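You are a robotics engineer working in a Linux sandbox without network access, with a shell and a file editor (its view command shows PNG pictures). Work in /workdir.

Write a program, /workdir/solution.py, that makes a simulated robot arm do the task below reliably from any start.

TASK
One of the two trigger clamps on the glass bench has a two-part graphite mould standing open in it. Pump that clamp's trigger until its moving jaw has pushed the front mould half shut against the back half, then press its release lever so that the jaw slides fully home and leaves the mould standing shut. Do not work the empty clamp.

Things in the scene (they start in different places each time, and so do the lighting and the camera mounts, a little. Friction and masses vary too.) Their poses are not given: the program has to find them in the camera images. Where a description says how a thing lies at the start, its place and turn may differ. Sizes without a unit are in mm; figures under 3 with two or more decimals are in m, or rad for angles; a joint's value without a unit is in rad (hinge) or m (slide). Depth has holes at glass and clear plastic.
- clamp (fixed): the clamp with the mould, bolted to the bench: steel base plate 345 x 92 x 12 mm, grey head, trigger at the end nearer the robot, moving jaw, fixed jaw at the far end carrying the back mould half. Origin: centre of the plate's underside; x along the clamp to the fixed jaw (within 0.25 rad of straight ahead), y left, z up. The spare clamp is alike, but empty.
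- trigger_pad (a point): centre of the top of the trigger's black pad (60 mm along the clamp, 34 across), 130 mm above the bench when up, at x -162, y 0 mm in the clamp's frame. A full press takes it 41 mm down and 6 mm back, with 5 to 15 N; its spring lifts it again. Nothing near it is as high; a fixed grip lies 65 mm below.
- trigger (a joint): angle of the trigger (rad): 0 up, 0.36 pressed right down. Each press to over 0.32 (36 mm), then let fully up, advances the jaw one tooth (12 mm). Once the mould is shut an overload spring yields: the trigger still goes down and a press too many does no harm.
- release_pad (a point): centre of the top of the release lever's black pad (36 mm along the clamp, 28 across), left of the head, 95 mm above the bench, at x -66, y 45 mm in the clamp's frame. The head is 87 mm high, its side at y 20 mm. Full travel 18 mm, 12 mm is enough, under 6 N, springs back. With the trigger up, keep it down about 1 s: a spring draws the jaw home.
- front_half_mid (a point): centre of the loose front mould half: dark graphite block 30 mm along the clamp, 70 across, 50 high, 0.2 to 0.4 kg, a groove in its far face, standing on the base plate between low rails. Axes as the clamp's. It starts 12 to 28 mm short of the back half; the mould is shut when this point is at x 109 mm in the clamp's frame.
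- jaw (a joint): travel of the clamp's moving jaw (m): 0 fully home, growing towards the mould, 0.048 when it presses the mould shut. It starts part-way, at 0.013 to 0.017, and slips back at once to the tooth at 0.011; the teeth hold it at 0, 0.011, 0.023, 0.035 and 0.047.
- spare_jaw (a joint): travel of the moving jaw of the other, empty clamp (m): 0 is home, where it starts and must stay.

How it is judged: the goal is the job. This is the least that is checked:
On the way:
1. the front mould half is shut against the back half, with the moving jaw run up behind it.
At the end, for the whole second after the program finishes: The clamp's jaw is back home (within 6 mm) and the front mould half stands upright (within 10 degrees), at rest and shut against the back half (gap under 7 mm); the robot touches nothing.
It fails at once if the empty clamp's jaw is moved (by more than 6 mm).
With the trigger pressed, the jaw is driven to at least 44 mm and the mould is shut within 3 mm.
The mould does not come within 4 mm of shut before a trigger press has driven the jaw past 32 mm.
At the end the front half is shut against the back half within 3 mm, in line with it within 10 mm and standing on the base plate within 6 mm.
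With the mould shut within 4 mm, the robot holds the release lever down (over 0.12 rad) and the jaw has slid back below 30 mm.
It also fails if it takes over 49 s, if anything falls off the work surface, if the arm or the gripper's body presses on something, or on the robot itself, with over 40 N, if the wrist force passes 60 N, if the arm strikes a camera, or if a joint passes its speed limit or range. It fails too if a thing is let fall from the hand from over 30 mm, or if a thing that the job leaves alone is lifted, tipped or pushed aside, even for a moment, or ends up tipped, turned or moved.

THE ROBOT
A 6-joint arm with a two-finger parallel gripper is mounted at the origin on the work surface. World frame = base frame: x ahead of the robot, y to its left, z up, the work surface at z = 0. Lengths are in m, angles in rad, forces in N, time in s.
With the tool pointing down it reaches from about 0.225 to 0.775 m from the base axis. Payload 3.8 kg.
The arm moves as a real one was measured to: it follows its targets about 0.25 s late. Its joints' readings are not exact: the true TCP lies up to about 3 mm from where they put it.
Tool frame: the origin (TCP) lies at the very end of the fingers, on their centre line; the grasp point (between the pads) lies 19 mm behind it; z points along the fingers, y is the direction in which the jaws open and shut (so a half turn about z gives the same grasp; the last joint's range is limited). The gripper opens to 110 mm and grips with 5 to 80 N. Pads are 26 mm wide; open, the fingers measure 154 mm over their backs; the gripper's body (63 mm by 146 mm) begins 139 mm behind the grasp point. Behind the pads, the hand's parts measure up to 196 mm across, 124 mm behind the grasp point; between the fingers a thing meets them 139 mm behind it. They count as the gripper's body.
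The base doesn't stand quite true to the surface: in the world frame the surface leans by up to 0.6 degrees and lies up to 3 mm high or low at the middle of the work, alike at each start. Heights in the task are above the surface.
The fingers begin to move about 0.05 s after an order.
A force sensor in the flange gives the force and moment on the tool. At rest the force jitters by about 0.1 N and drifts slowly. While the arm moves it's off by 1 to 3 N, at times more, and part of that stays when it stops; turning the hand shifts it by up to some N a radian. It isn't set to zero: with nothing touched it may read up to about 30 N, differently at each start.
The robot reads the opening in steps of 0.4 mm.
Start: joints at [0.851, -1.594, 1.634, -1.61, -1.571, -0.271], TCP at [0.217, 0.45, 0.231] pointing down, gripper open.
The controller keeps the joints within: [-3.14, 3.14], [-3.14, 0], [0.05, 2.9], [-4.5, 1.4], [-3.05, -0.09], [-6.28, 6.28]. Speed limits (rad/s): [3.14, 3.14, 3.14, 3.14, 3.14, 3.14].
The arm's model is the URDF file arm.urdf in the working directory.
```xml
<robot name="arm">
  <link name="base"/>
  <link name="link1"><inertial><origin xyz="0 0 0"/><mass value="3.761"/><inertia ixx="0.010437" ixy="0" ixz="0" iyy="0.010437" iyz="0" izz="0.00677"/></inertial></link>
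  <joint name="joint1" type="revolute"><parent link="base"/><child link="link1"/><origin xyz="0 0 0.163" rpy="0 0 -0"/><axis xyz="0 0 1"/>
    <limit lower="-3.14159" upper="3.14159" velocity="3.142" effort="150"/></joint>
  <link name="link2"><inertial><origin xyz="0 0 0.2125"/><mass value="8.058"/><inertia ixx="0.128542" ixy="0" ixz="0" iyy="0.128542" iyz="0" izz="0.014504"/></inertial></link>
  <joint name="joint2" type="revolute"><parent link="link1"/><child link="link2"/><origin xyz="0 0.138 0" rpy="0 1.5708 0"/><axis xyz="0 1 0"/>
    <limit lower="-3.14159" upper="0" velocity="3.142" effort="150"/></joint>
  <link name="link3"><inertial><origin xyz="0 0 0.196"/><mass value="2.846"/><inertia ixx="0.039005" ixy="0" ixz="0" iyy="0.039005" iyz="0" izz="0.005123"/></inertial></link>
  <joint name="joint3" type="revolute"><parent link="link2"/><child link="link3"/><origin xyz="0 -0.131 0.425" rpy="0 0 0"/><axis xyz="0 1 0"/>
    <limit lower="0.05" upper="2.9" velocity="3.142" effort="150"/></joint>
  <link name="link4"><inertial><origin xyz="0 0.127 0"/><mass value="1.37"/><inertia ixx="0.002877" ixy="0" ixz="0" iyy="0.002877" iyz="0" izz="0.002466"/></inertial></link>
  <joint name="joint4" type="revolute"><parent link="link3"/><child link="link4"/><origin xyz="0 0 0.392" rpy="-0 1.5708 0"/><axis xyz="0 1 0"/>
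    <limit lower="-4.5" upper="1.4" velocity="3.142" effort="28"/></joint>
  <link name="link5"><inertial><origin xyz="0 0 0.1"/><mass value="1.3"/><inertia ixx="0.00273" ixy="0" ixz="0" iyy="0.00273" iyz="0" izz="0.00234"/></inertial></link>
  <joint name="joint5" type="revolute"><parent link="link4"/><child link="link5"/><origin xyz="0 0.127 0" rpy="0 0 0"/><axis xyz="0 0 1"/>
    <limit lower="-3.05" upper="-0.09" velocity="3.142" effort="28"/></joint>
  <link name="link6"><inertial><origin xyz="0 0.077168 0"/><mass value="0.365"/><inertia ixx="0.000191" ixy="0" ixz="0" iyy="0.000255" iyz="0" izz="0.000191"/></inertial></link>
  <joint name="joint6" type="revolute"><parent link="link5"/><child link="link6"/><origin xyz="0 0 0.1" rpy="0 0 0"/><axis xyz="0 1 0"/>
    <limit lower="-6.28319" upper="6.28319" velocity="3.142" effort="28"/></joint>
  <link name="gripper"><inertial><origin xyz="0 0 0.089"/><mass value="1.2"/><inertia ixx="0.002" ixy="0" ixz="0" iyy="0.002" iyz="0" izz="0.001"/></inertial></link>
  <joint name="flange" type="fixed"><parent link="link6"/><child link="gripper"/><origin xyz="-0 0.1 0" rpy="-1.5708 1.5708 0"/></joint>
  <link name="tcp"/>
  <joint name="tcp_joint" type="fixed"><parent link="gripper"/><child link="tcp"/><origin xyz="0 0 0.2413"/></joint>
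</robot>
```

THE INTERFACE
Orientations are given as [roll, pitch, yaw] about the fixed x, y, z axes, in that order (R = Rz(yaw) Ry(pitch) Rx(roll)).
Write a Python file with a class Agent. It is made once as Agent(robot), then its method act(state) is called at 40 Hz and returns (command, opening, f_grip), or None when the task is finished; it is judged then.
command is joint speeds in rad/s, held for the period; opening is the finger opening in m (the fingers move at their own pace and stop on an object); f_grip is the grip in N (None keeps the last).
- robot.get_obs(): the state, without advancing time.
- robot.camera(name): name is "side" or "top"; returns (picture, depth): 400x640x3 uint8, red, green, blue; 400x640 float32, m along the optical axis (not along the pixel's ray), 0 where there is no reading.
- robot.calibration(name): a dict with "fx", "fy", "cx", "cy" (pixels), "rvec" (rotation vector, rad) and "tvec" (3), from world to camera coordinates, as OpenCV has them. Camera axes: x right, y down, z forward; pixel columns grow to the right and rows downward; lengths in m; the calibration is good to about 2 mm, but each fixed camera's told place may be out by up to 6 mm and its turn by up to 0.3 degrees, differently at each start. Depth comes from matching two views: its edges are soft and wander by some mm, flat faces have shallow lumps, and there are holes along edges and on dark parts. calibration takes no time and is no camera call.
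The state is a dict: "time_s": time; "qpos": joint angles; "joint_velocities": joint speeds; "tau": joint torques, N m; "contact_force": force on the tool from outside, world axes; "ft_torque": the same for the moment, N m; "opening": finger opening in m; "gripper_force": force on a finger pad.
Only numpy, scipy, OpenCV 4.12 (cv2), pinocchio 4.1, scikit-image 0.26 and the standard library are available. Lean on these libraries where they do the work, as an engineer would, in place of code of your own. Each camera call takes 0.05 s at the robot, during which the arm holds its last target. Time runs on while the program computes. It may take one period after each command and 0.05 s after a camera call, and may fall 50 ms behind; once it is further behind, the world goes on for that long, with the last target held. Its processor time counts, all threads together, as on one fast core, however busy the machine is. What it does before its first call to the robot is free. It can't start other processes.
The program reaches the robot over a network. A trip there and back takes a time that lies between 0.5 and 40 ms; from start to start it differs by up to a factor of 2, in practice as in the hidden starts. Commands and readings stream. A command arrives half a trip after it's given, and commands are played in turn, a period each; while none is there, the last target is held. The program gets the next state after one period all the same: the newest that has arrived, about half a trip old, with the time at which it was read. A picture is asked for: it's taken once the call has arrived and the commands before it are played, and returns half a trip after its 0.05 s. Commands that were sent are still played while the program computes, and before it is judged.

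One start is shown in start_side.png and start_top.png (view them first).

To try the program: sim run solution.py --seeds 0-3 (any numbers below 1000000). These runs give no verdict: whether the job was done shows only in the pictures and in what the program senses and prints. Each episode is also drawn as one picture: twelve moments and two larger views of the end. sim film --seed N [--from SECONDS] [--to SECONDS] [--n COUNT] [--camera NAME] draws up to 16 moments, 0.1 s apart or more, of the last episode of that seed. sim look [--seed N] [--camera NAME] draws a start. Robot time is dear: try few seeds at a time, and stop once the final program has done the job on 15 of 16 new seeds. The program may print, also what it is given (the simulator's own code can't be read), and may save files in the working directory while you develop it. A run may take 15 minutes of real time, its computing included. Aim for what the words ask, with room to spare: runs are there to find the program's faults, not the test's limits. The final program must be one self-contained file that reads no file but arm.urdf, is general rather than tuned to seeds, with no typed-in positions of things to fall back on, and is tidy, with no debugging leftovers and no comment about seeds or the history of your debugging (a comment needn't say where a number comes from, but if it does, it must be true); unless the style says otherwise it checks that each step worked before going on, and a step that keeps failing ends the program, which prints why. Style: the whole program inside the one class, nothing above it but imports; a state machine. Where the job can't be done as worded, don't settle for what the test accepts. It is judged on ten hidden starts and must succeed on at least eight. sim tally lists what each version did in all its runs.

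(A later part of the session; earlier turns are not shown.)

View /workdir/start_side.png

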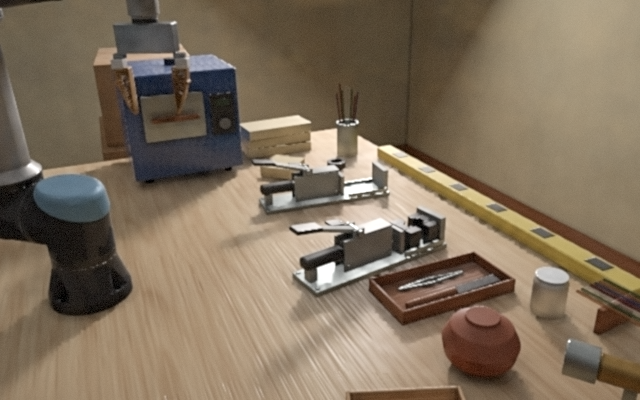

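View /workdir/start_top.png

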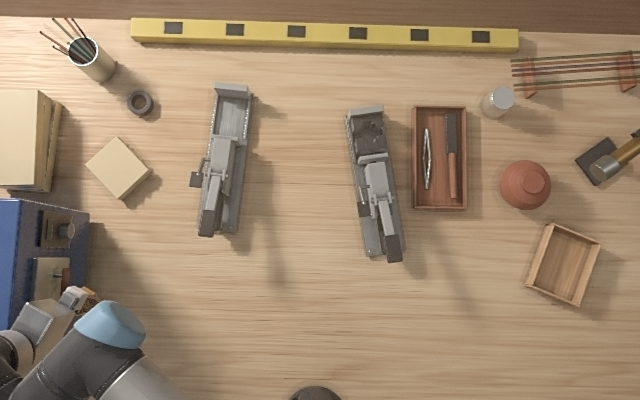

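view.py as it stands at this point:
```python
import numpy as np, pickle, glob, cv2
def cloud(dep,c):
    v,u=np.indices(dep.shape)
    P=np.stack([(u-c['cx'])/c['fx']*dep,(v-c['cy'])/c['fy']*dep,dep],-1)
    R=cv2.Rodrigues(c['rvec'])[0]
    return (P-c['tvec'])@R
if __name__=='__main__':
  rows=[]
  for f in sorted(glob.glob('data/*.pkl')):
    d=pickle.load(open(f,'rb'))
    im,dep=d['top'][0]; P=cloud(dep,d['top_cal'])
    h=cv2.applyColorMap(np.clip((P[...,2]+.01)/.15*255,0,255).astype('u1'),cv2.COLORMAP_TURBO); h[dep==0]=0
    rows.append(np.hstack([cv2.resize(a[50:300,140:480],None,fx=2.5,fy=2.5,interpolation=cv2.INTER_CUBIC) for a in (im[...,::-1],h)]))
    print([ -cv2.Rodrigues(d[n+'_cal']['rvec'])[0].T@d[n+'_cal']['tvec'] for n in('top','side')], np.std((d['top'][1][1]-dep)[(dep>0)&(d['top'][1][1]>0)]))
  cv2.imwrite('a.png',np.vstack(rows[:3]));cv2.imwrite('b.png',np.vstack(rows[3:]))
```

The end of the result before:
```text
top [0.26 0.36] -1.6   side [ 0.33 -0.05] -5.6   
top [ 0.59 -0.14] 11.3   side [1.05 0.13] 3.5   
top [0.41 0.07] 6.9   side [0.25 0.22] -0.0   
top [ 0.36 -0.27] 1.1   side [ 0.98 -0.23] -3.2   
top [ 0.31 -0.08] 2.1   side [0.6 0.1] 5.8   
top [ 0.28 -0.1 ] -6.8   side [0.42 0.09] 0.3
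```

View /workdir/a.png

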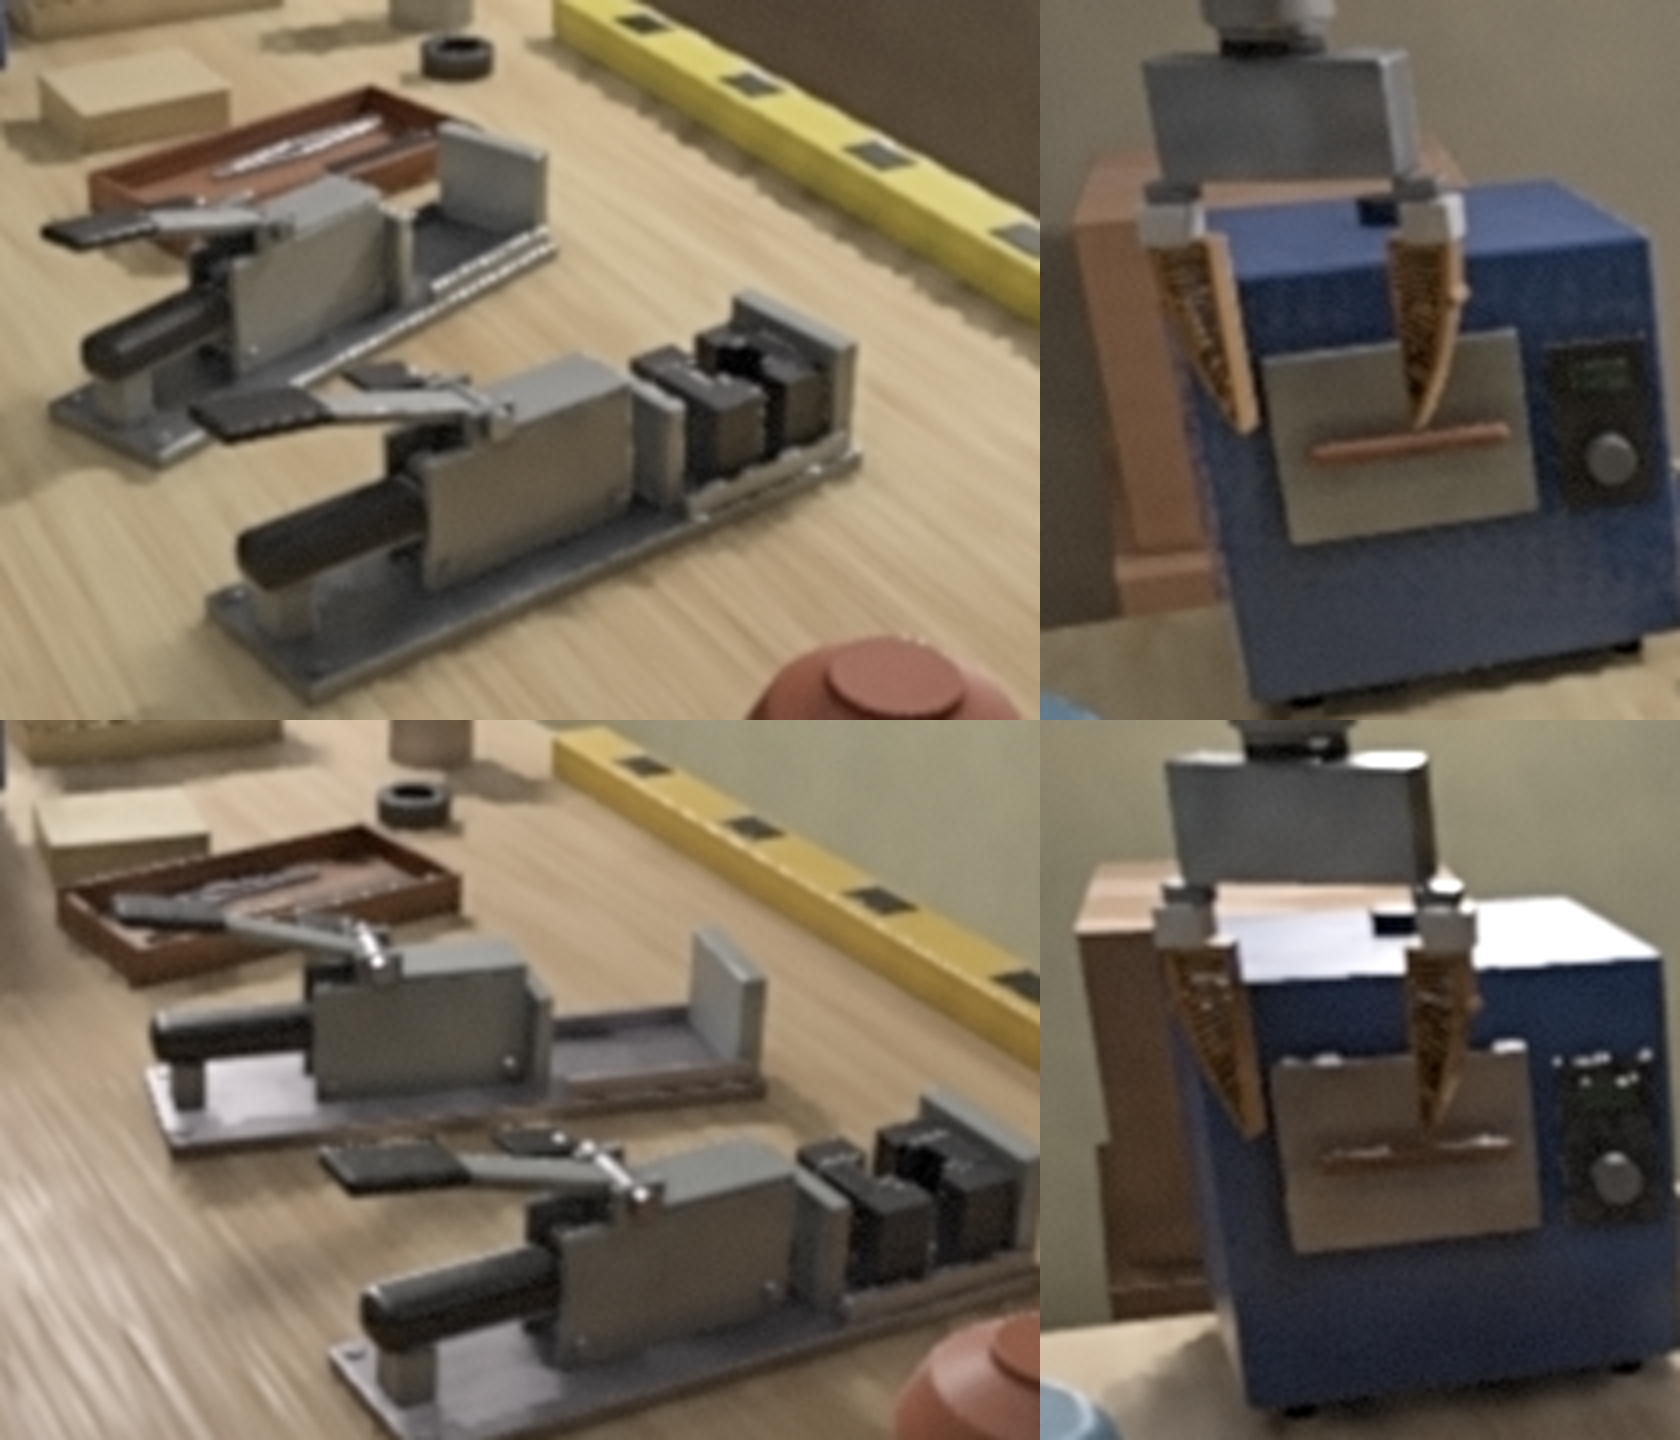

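```bash
cd /workdir; cat > view3.py <<'E'
from view import *
from scipy.optimize import least_squares
from scipy import ndimage as ni
def level(P,dep):
    m=(dep>0)&(abs(P[...,2])<.025)&(P[...,0]>.2)&(P[...,0]<.75)&(abs(P[...,1])<.4)
    p=P[m][::23];A=np.c_[p[:,:2],np.ones(len(p))]
    return least_squares(lambda x:A@x-p[:,2],[0,0,0],loss='cauchy',f_scale=.003).x
def proj(W,c):
    Q=W@cv2.Rodrigues(c['rvec'])[0].T+c['tvec']
    return (Q[...,0]/Q[...,2]*c['fx']+c['cx']).astype('f4'),(Q[...,1]/Q[...,2]*c['fy']+c['cy']).astype('f4')
out={0:[],1:[]};prof={0:[],1:[]}
for f in sorted(glob.glob('data/*.pkl')):
    d=pickle.load(open(f,'rb'));c=d['top_cal']
    im=np.mean([a[0] for a in d['top']],0).astype('u1')[...,::-1]
    dep=np.median([a[1] for a in d['top']],0);P=cloud(dep,c);pl=level(P,dep)
    H=P[...,2]-P[...,:2]@pl[:2]-pl[2];H[dep==0]=0
    lab,n=ni.label(ni.binary_closing(H>.04,iterations=1))
    for i in range(1,n+1):
        m=(lab==i)&(H>.07);p=P[m][:,:2]
        if len(p)<500 or not .115<np.percentile(H[m],97)<.15 or abs(p[:,1].mean())>.4 or p[:,0].mean()<.3: continue
        g=im.mean(2)
        t=(lab==i)&(H>.115); 
        dark=ni.binary_opening((g<.72*np.median(g[m&(H<.1)]))&ni.binary_dilation(t,iterations=3)&((H>.1)|(H==0)),iterations=2)
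        v,u=ni.center_of_mass(dark)
        R=cv2.Rodrigues(c['rvec'])[0];o=-R.T@c['tvec'];r=R.T@[(u-c['cx'])/c['fx'],(v-c['cy'])/c['fy'],1]
        T=o+r*(.13+p.mean(0)@pl[:2]+pl[2]-o[2])/r[2]
        hd=p[np.linalg.norm(p-T[:2],axis=1)>.15].mean(0)
        yaw=np.arctan2(*(hd-T[:2])[::-1]);Rz=np.array([[np.cos(yaw),-np.sin(yaw)],[np.sin(yaw),np.cos(yaw)]])
        O=T[:2]+Rz@[.162,0]
        L=(P[...,:2]-O)@Rz
        mould=int(np.median(H[(abs(L[...,0]-.12)<.03)&(abs(L[...,1])<.03)])>.03)
        print(f[5],O.round(3),round(yaw,3),mould)
        X,Y=np.meshgrid(np.arange(-.2,.2,.0005),np.arange(.07,-.07,-.0005))
        W=np.stack([X,Y],-1)@Rz.T+O
        ims=[]
        for z in(.092,.065):
            u,v=proj(np.dstack([W,W@pl[:2]+pl[2]+z]),c); ims.append(cv2.remap(np.ascontiguousarray(im),u,v,cv2.INTER_CUBIC))
        out[mould].append(np.hstack(ims))
        s=(abs(L[...,1])<.028)&(dep>0)&(abs(L[...,0])<.22); prof[mould].append(np.c_[L[s],H[s]])
rows=[np.mean(out[k],0).astype('u1') for k in(0,1)]+out[1][:4]
for r in rows:
    for off in(0,800):
        for x in range(-200,200,20):
            cv2.line(r,(off+400+2*x,0),(off+400+2*x,10),(0,0,255));cv2.putText(r,str(x),(off+388+2*x,22),0,.33,(0,0,0))
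        for y in range(-60,61,20): cv2.line(r,(off,140-2*y),(off+10,140-2*y),(0,0,255))
pr=np.full((640,1600,3),255,'u1')
for k in(0,1):
    p=np.vstack(prof[k]);p=p[(abs(p[:,1])<.012)|(p[:,0]>.02)]
    for x,y,h in p: cv2.circle(pr,(int(800+x*4000),int(620-h*4000)),1,(255,0,0) if k else (0,0,255))
for x in range(-200,200,20): cv2.line(pr,(800+4*x,0),(800+4*x,640),(150,150,150));cv2.putText(pr,str(x),(800+4*x,12),0,.4,(0,0,0))
for z in range(0,150,20): cv2.line(pr,(0,620-4*z),(1600,620-4*z),(150,150,150));cv2.putText(pr,str(z),(0,618-4*z),0,.4,(0,0,0))
cv2.imwrite('a.png',np.vstack(rows));cv2.imwrite('b.png',pr)
E
python view3.py
```

View /workdir/a.png

View /workdir/b.png

```text
0 [ 0.523 -0.181] 0.188 1
0 [0.508 0.075] 0.422 0
1 [0.628 0.156] -0.16 1
1 [ 0.615 -0.217] -0.141 0
2 [0.605 0.084] -0.198 1
2 [ 0.636 -0.168] 0.111 0
3 [ 0.566 -0.01 ] -0.193 0
3 [ 0.565 -0.271] 0.029 1
4 [0.555 0.135] -0.078 1
4 [0.532 0.319] 0.045 0
5 [0.602 0.315] -0.169 1
5 [ 0.558 -0.294] -0.309 0
```

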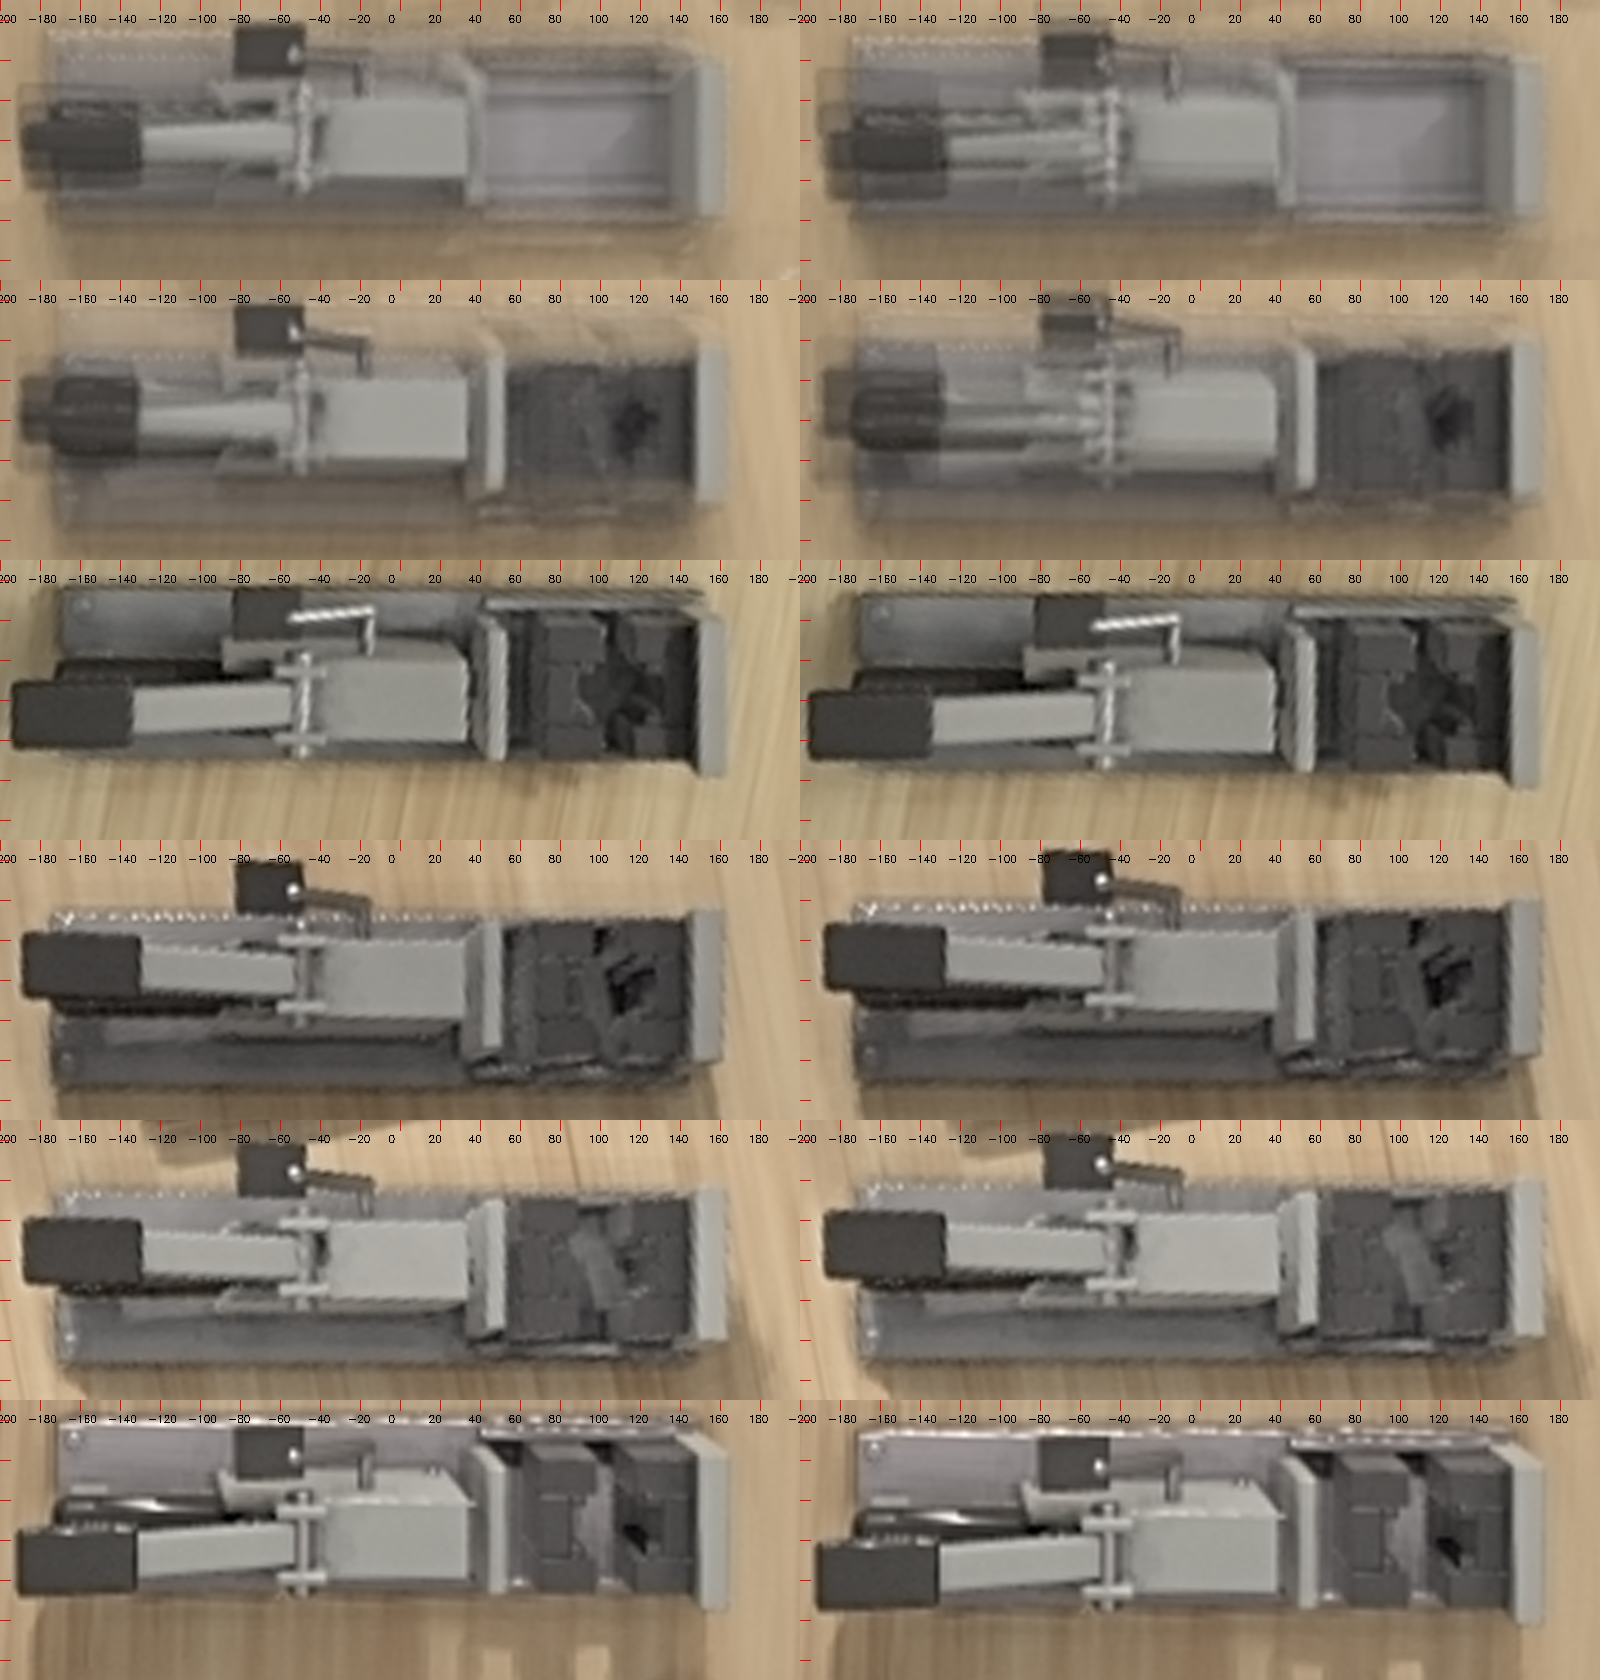

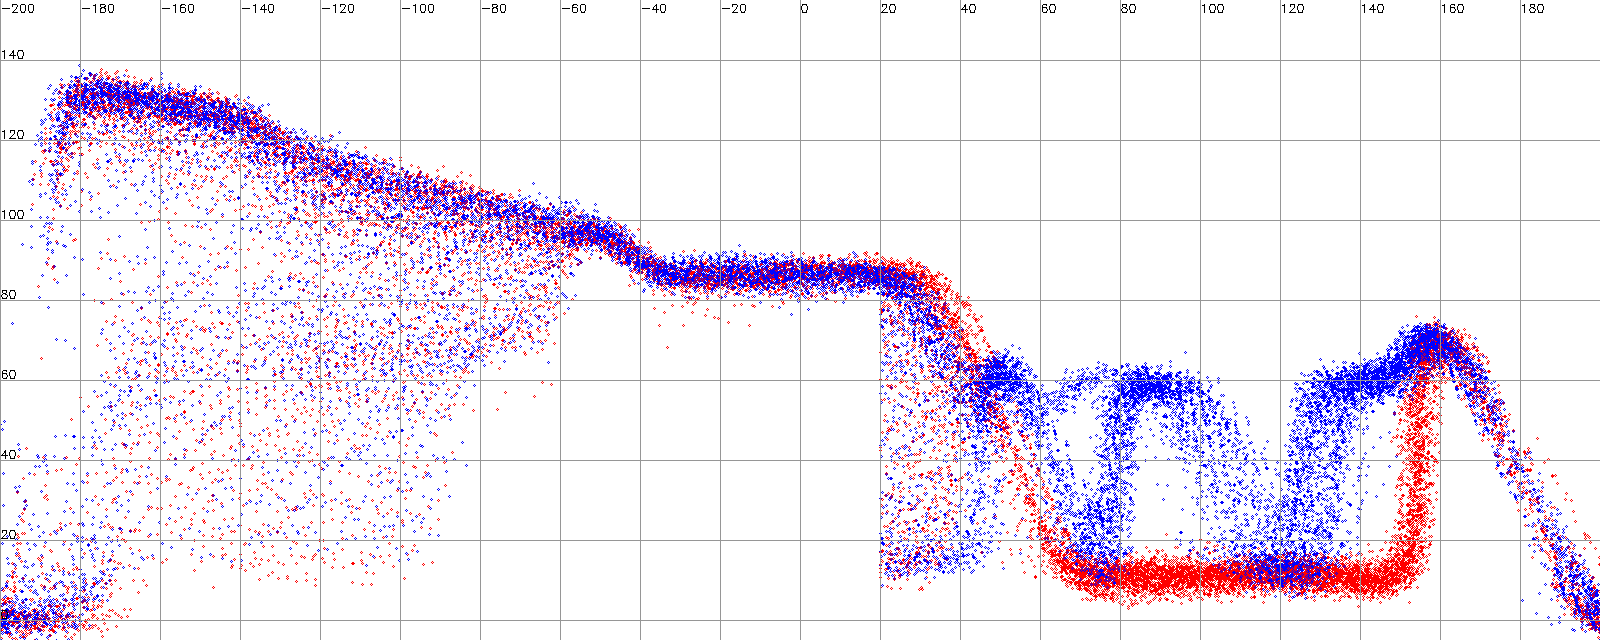

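```bash
cd /workdir; cat > solution.py <<'E'
import cv2
import numpy as np
import pinocchio as pin
from scipy import ndimage
from scipy.optimize import least_squares
from scipy.spatial.transform import Rotation


class Agent:
    """Pumps a trigger clamp until its mould is shut, then releases the jaw.

    A state machine: each state is a method, run once the motion that the state
    before it planned has ended. It checks the outcome, plans the next motion
    and returns the next state. Points are in the clamp's frame, in m.
    """

    DT = 0.025
    SETTLE = 0.4                # s for the arm to catch up with its target
    TRAVEL_SPEED = 0.25
    NEAR_SPEED = 0.10
    PRESS_SPEED = 0.05
    CREEP_SPEED = 0.006
    TURN_SPEED = 1.0
    JOINT_SPEED = 2.4
    BUMP_FORCE = 12.0           # N that end a motion which should touch nothing
    MAX_TRIES = 3
    LAST_START = 42.0           # s after which no further press is begun

    # The clamp's raised parts: x from, x to, y from, y to, top at each end.
    PARTS = np.array([
        [-0.191, -0.132, -0.017, 0.017, 0.137, 0.123],   # trigger pad
        [-0.132, -0.050, -0.012, 0.012, 0.118, 0.097],   # trigger
        [-0.088, 0.033, -0.020, 0.020, 0.087, 0.087],    # head
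        [-0.084, -0.048, 0.031, 0.059, 0.095, 0.095],    # release pad
        [0.154, 0.168, -0.039, 0.039, 0.074, 0.074],     # fixed jaw
    ])
    TRIGGER = np.array([-0.162, 0.0, 0.130])
    TRIGGER_TRAVEL = 0.041
    RELEASE = np.array([-0.066, 0.045, 0.095])
    RELEASE_TRAVEL = 0.018
    HEAD_SIDE = -0.020
    FEEL_POINT = np.array([0.012, 0.015, 0.072])
    CLEAR_HEIGHT = 0.165
    LOOK_POINT = np.array([-0.200, 0.0, CLEAR_HEIGHT])

    def __init__(self, robot):
        self.robot = robot
        self.model = pin.buildModelFromUrdf("arm.urdf")
        self.data = self.model.createData()
        self.tcp_frame = self.model.getFrameId("tcp")
        self.state = self.locate
        self.q_target = None
        self.path = []
        self.opening, self.grip = 0.11, 5.0
        self.presses = 0

    # ------------------------------------------------------------ control

    def act(self, obs):
        self.obs = obs
        if self.q_target is None:
            self.q_target = np.array(obs["qpos"])
            self.pose = self.tool_pose(self.q_target)
        self.tcp = self.tool_pose(obs["qpos"])[:3]
        if self.path and self.force_limit and np.linalg.norm(self.force()) > self.force_limit:
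            self.path, self.stopped = [], True
        while not self.path:
            if self.state is None:
                return None
            self.state = self.state()
        self.pose = self.path.pop(0)
        speeds = (self.solve_ik(self.pose) - self.q_target) / self.DT
        speeds /= max(1.0, np.abs(speeds).max() / self.JOINT_SPEED)
        self.q_target = self.q_target + speeds * self.DT
        return speeds, self.opening, self.grip

    def tool_pose(self, q):
        pin.framesForwardKinematics(self.model, self.data, np.asarray(q))
        tool = self.data.oMf[self.tcp_frame]
        return np.append(tool.translation, np.arctan2(tool.rotation[1, 0], tool.rotation[0, 0]))

    def solve_ik(self, pose):
        rotation = pin.rpy.rpyToMatrix(np.pi, 0.0, pose[3])
        q = self.q_target.copy()
        for _ in range(2):
            pin.framesForwardKinematics(self.model, self.data, q)
            tool = self.data.oMf[self.tcp_frame]
            error = np.append(pose[:3] - tool.translation, pin.log3(rotation @ tool.rotation.T))
            jacobian = pin.computeFrameJacobian(self.model, self.data, q, self.tcp_frame, pin.LOCAL_WORLD_ALIGNED)
            q += np.linalg.solve(jacobian, error)
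        return q

    def force(self):
        return self.obs["contact_force"] - self.force_zero

    def begin(self, force_limit=None, zero=False):
        self.path, self.force_limit, self.stopped = [], force_limit, False
        if zero:
            self.force_zero = np.array(self.obs["contact_force"])

    def move(self, point, speed, smooth=True):
        start = self.path[-1] if self.path else self.pose
        turn = (self.yaw - start[3] + np.pi / 2) % np.pi - np.pi / 2
        step = np.append(self.to_world(point) - start[:3], turn)
        duration = max(np.linalg.norm(step[:3]) / speed, abs(turn) / self.TURN_SPEED, 0.3 if smooth else self.DT)
        share = np.linspace(0, 1, int(np.ceil(duration / self.DT)) + 1)[1:]
        if smooth:
            share = (1 - np.cos(np.pi * share)) / 2
        self.path += list(start + share[:, None] * step)

    def wait(self, seconds):
        self.path += [self.path[-1] if self.path else self.pose] * round(seconds / self.DT)

    def to_world(self, point):
        return self.origin + Rotation.from_euler("z", self.yaw).apply(point)

    def to_clamp(self, point):
        return Rotation.from_euler("z", -self.yaw).apply(point - self.origin)

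    @staticmethod
    def at_height(point, height):
        return np.array([point[0], point[1], height])

    # --------------------------------------------------------- perception

    def look(self):
        frames = [self.robot.camera("top") for _ in range(3)]
        cal = self.robot.calibration("top")
        grey = np.mean([cv2.cvtColor(picture, cv2.COLOR_RGB2GRAY) for picture, _ in frames], axis=0)
        depths = np.array([depth for _, depth in frames])
        depth = depths.sum(axis=0) / np.maximum((depths > 0).sum(axis=0), 1)
        depth[depth == 0] = np.nan
        rows, cols = np.indices(depth.shape)
        rays = np.dstack([(cols - cal["cx"]) / cal["fx"], (rows - cal["cy"]) / cal["fy"], np.ones(depth.shape)])
        cloud = (rays * depth[..., None] - cal["tvec"]) @ cv2.Rodrigues(cal["rvec"])[0]
        return grey, cloud

    @staticmethod
    def fit_bench(cloud):
        points = cloud[::5, ::5].reshape(-1, 3)
        points = points[(np.abs(points[:, 2]) < 0.03) & (np.hypot(points[:, 0], points[:, 1]) < 0.8) & (points[:, 0] > 0.2)]
        basis = np.column_stack([points[:, :2], np.ones(len(points))])
        start = [0.0, 0.0, np.median(points[:, 2])]
        return least_squares(lambda plane: basis @ plane - points[:, 2], start, loss="cauchy", f_scale=0.003).x

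    def level(self, cloud):
        return np.dstack([cloud[..., :2], cloud[..., 2] - cloud[..., :2] @ self.bench[:2] - self.bench[2]])

    @staticmethod
    def in_frame(points, pose):
        return Rotation.from_euler("z", -pose[2]).apply(points - [pose[0], pose[1], 0.0])

    def part_distances(self, points):
        """Distance from each point to the top face of each of the clamp's parts."""
        x, y, z = points.T[:, :, None]
        x0, x1, y0, y1, z0, z1 = self.PARTS.T
        near_x = np.clip(x, x0, x1)
        top = z0 + (z1 - z0) * (near_x - x0) / (x1 - x0)
        return np.sqrt((x - near_x) ** 2 + (y - np.clip(y, y0, y1)) ** 2 + (0.5 * (z - top)) ** 2)

    def find_clamps(self, cloud):
        labels, count = ndimage.label(cloud[..., 2] > 0.065)
        raised = cloud[cloud[..., 2] > 0.065]
        clamps = []
        for label in np.flatnonzero(np.bincount(labels.ravel())[1:] > 400) + 1:
            blob = cloud[labels == label]
            pad = blob[blob[:, 2] > 0.12]
            if len(pad) < 50 or np.percentile(blob[:, 2], 98) > 0.15:
                continue
            pad = np.median(pad[:, :2], axis=0)
            head = blob[np.linalg.norm(blob[:, :2] - pad, axis=1) > 0.14, :2]
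            if len(head) < 50:
                continue
            axis = np.median(head, axis=0) - pad
            axis /= np.linalg.norm(axis)
            pose = np.append(pad - self.TRIGGER[0] * axis, np.arctan2(axis[1], axis[0]))
            points = raised[self.part_distances(self.in_frame(raised, pose)).min(axis=1) < 0.015]
            pose = least_squares(lambda p: self.part_distances(self.in_frame(points, p)).min(axis=1), pose,
                                 loss="soft_l1", f_scale=0.003, x_scale=[1, 1, 8], max_nfev=25).x
            support = (self.part_distances(self.in_frame(points, pose)) < 0.005).sum(axis=0)
            if support.min() >= 20:
                clamps.append(pose)
        return clamps

    def holds_mould(self, cloud, pose):
        x, y, z = self.in_frame(cloud.reshape(-1, 3), pose).T
        bed = z[(x > 0.075) & (x < 0.145) & (np.abs(y) < 0.03)]
        return len(bed) > 50 and np.mean(bed > 0.04) > 0.3

    # ------------------------------------------------------------- states

    def locate(self):
        self.begin(zero=True)
        _, cloud = self.look()
        self.bench = self.fit_bench(cloud)
        cloud = self.level(cloud)
        loaded = [pose for pose in self.find_clamps(cloud) if self.holds_mould(cloud, pose)]
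        self.seen_pose = loaded[0]
        self.origin, self.yaw = np.append(loaded[0][:2], 0.0), loaded[0][2]
        self.move(self.at_height(self.FEEL_POINT, 0.2), self.TRAVEL_SPEED)
        self.move(self.at_height(self.FEEL_POINT, 0.12), self.TRAVEL_SPEED/2)
        self.wait(self.SETTLE)
        return self.straddle

    def straddle(self):
        self.begin(self.BUMP_FORCE, zero=True)
        self.move(self.FEEL_POINT, 0.06)
        self.wait(self.SETTLE)
        return self.feel

    def feel(self):
        self.begin(zero=True)
        self.opening = 0.03
        self.wait(1.2)
        return self.felt

    def felt(self):
        side = self.to_clamp(self.tcp)[1] - self.obs["opening"] / 2
        print("side", side, self.force(), self.obs["opening"], self.obs["gripper_force"])
        self.origin = self.to_world([0, side - self.HEAD_SIDE, 0])
        self.begin()
        self.opening = 0.09
        self.wait(0.2)
        self.move(self.at_height(self.FEEL_POINT, self.CLEAR_HEIGHT), 0.12)
        return self.to_trigger

    def to_trigger(self):
        self.begin()
        self.opening, self.grip = 0.0, 30.0
        self.move(self.at_height(self.TRIGGER, self.CLEAR_HEIGHT), self.TRAVEL_SPEED)
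        self.move(self.at_height(self.TRIGGER, 0.148), self.NEAR_SPEED)
        self.wait(self.SETTLE)
        return self.press

    def press(self):
        self.begin(20, zero=True)
        self.move(self.TRIGGER + [-0.005, 0, -0.030], 0.04)
        self.move(self.TRIGGER + [-0.006, 0, -0.052], self.CREEP_SPEED, smooth=False)
        self.wait(0.3)
        return self.lift

    def lift(self):
        print("bottom", self.stopped, self.to_clamp(self.tcp), self.force())
        self.begin()
        self.presses += 1
        self.move(self.at_height(self.TRIGGER, 0.148), 0.08)
        self.wait(self.SETTLE)
        return self.to_look

    def to_look(self):
        self.begin()
        self.move(self.LOOK_POINT, self.NEAR_SPEED)
        self.wait(self.SETTLE)
        return self.check

    def check(self):
        self.look()
        return self.to_trigger if self.presses < 3 else self.to_release

    def to_release(self):
        self.begin()
        self.move(self.at_height(self.RELEASE, self.CLEAR_HEIGHT), self.TRAVEL_SPEED)
        self.move(self.at_height(self.RELEASE, 0.11), self.NEAR_SPEED)
        self.wait(self.SETTLE)
        return self.press_release

    def press_release(self):
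        self.begin(12, zero=True)
        self.move(self.RELEASE, 0.04)
        self.move(self.RELEASE + [0, 0, -0.024], self.CREEP_SPEED, smooth=False)
        return self.hold

    def hold(self):
        print("release", self.stopped, self.to_clamp(self.tcp), self.force())
        self.begin()
        self.move(self.to_clamp(self.tcp), 0.1)
        self.wait(1.2)
        self.move(self.at_height(self.RELEASE, self.CLEAR_HEIGHT), self.NEAR_SPEED)
        self.move(self.LOOK_POINT, self.TRAVEL_SPEED)
        self.wait(self.SETTLE)
        return self.final

    def final(self):
        self.look()
        return None
E
cat > devtail.py <<'E'


import pickle as _p, os as _os
_Base=Agent
class Agent(_Base):
    def __init__(s,r):
        super().__init__(r); s._log=[]; s._looks=[]
    def look(s):
        o=super().look(); s._looks.append((s.obs['time_s'],s.state.__name__,o[0].astype('f4'),o[1].astype('f4'))); return o
    def act(s,obs):
        o=super().act(obs)
        if hasattr(s,'origin'):
            s._log.append((s.state.__name__ if s.state else 'end',obs['time_s'],*s.to_clamp(s.tcp),*s.to_clamp(s.pose[:3]),*s.force(),obs['opening'],obs['gripper_force']))
        if o is None:
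            _os.makedirs('logs',exist_ok=True)
            n='logs/%.3f_%.3f.pkl'%tuple(s.seen_pose[:2]); print(n)
            _p.dump(dict(log=s._log,looks=s._looks,pose=s.seen_pose,bench=s.bench,cal=s.robot.calibration('top')),open(n,'wb'))
        return o
E
cat > offline.py <<'E'
import pickle,glob,time,numpy as np
from solution import Agent
class R:
    def __init__(s,d): s.d=d;s.i=0
    def camera(s,n): s.i+=1; return s.d[n][s.i%3]
    def calibration(s,n): return s.d[n+'_cal']
for f in sorted(glob.glob('data/*.pkl')):
    d=pickle.load(open(f,'rb'));a=Agent(R(d));t=time.time()
    g,c=a.look();a.bench=a.fit_bench(c);c=a.level(c)
    print(f[5],[(p.round(3),a.holds_mould(c,p)) for p in a.find_clamps(c)],round(time.time()-t,2))
print(a.tool_pose(d['st']['qpos']))
E
python offline.py; python -c "import matplotlib"
```

```text
0 [(array([ 0.52 , -0.184,  0.169]), np.True_), (array([0.508, 0.074, 0.398]), np.False_)] 0.16
1 [(array([ 0.623,  0.157, -0.189]), np.True_), (array([ 0.614, -0.22 , -0.151]), np.False_)] 0.12
2 [(array([ 0.635, -0.171,  0.116]), np.False_), (array([ 0.604,  0.085, -0.237]), np.True_)] 0.13
3 [(array([ 0.569, -0.009, -0.2  ]), np.False_), (array([ 0.559, -0.274,  0.016]), np.True_)] 0.14
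4 [(array([ 0.549,  0.133, -0.125]), np.True_), (array([0.531, 0.323, 0.035]), np.False_)] 0.1
5 [(array([ 0.6  ,  0.318, -0.182]), np.True_), (array([ 0.554, -0.297, -0.33 ]), np.False_)] 0.12
[ 0.21693063  0.45048789  0.23109935 -2.01959633]
Traceback (most recent call last):
  File "<string>", line 1, in <module>
    import matplotlib
ModuleNotFoundError: No module named 'matplotlib'
```

```bash
cd /workdir; cat > edit1.py <<'E'
s=open('solution.py').read()
s=s.replace("import least_squares","import least_squares, minimize")
s=s.replace('''        grey = np.mean([cv2.cvtColor(picture, cv2.COLOR_RGB2GRAY) for picture, _ in frames], axis=0)
''','''        picture = np.mean([picture for picture, _ in frames], axis=0, dtype=np.float32)
''').replace("return grey, cloud","return picture, cloud")
s=s.replace('''    def holds_mould(''','''    def sample(self, picture, points, pose):
        """Log colour of the picture where these points of a clamp at this pose appear."""
        world = Rotation.from_euler("z", pose[2]).apply(points) + [pose[0], pose[1], 0.0]
        world[:, 2] += world[:, :2] @ self.bench[:2] + self.bench[2]
        cal = self.robot.calibration("top")
        seen = world @ cv2.Rodrigues(cal["rvec"])[0].T + cal["tvec"]
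        pixels = seen[:, :2] / seen[:, 2:] * [cal["fx"], cal["fy"]] + [cal["cx"], cal["cy"]]
        colours = cv2.remap(picture, pixels[:, None].astype(np.float32), None, cv2.INTER_LINEAR)
        return np.log(colours[:, 0] + 10.0)

    def refine_on_edges(self, picture, pose):
        """Fits the outlines of the parts' top faces to the edges in the picture."""
        outline, normals = [], []
        for x0, x1, y0, y1, z0, z1 in self.PARTS:
            corners = np.array([[x0, y0, z0], [x1, y0, z1], [x1, y1, z1], [x0, y1, z0]])
            for a, b in zip(corners, np.roll(corners, -1, axis=0)):
                length = np.linalg.norm(b - a)
                points = np.linspace(a, b, int(length / 0.003))[1:-1]
                outline += list(points)
                normals += [np.cross(b - a, [0, 0, 1]) / length] * len(points)
        outline, normals = np.array(outline), np.array(normals)
        pairs = np.vstack([outline + 0.0015 * normals, outline - 0.0015 * normals])
        unit = np.array([0.002, 0.002, 0.015])

        def cost(shift):
            outside, inside = np.split(self.sample(picture, pairs, pose + shift * unit), 2)
            return -np.mean(np.tanh(np.linalg.norm(outside - inside, axis=1)))

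        start = min(np.mgrid[-3:4, -3:4, -4:5].reshape(3, -1).T, key=cost)
        simplex = start + np.vstack([np.zeros(3), 0.5 * np.eye(3)])
        best = minimize(cost, start, method="Nelder-Mead", options={"initial_simplex": simplex, "xatol": 0.05})
        return pose + best.x * unit

    def holds_mould(''')
s=s.replace("        _, cloud = self.look()\n        self.bench","        picture, cloud = self.look()\n        self.bench")
s=s.replace('''        self.seen_pose = loaded[0]
        self.origin, self.yaw = np.append(loaded[0][:2], 0.0), loaded[0][2]''','''        self.seen_pose = self.refine_on_edges(picture, loaded[0])
        self.origin, self.yaw = np.append(self.seen_pose[:2], 0.0), self.seen_pose[2]''')
open('solution.py','w').write(s)
E
python edit1.py
cat > offline.py <<'E'
import pickle,glob,time,numpy as np,cv2
from solution import Agent
class R:
    def __init__(s,d): s.d=d;s.i=0
    def camera(s,n): s.i+=1; return s.d[n][s.i%3]
    def calibration(s,n): return s.d[n+'_cal']
def overlay(a,g,p):
    cal=a.robot.calibration('top');K=np.array([[cal['fx'],0,cal['cx']],[0,cal['fy'],cal['cy']],[0,0,1]])
    def pr(P):
        c,s=np.cos(p[2]),np.sin(p[2]);W=np.array(P)@np.array([[c,s,0],[-s,c,0],[0,0,1]])+[p[0],p[1],0];W[:,2]+=W[:,:2]@a.bench[:2]+a.bench[2]
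        return cv2.projectPoints(W,cal['rvec'],cal['tvec'],K,None)[0][:,0]
    o=pr([[-.01,0,.09]])[0]-[35,95];k=4.5
    im=cv2.warpAffine(g[...,::-1].astype('u1'),np.array([[k,0,-k*o[0]],[0,k,-k*o[1]]]),(int(70*k),int(190*k)),flags=cv2.INTER_CUBIC)
    for x0,x1,y0,y1,z0,z1 in a.PARTS:
        cv2.polylines(im,[((pr([[x0,y0,z0],[x1,y0,z1],[x1,y1,z1],[x0,y1,z0]])-o)*k).round().astype('i4')],True,(0,0,255))
    return im
if __name__=='__main__':
  rows=[[],[]]
  for f in sorted(glob.glob('data/*.pkl')):
    d=pickle.load(open(f,'rb'));a=Agent(R(d))
    g,c=a.look();a.bench=a.fit_bench(c);c=a.level(c)
    for p in a.find_clamps(c):
        t=time.time();q=a.refine_on_edges(g,p);m=a.holds_mould(c,p)
        print(f[5],q.round(3),(q-p).round(3),m,round(time.time()-t,2));rows[int(m)].append(overlay(a,g,q))
  cv2.imwrite('a.png',np.vstack([np.hstack(r) for r in rows]))
E
python offline.py
```

View /workdir/a.png

```text
0 [ 0.523 -0.182  0.178] [0.003 0.002 0.009] True 0.06
0 [0.509 0.076 0.419] [0.001 0.002 0.022] False 0.05
1 [ 0.627  0.157 -0.159] [0.005 0.    0.029] True 0.06
1 [ 0.617 -0.216 -0.136] [0.002 0.004 0.015] False 0.05
2 [ 0.635 -0.168  0.116] [-0.     0.003  0.   ] False 0.06
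2 [ 0.606  0.085 -0.19 ] [ 0.002 -0.001  0.047] True 0.07
3 [ 0.568 -0.008 -0.191] [-0.001  0.001  0.008] False 0.07
3 [ 0.564 -0.272  0.027] [0.006 0.002 0.011] True 0.06
4 [ 0.555  0.133 -0.088] [ 0.006 -0.     0.037] True 0.06
4 [0.531 0.322 0.059] [-0.    -0.001  0.023] False 0.05
5 [ 0.601  0.318 -0.169] [ 0.001 -0.     0.014] True 0.05
5 [ 0.556 -0.298 -0.339] [ 0.002 -0.001 -0.008] False 0.05
```

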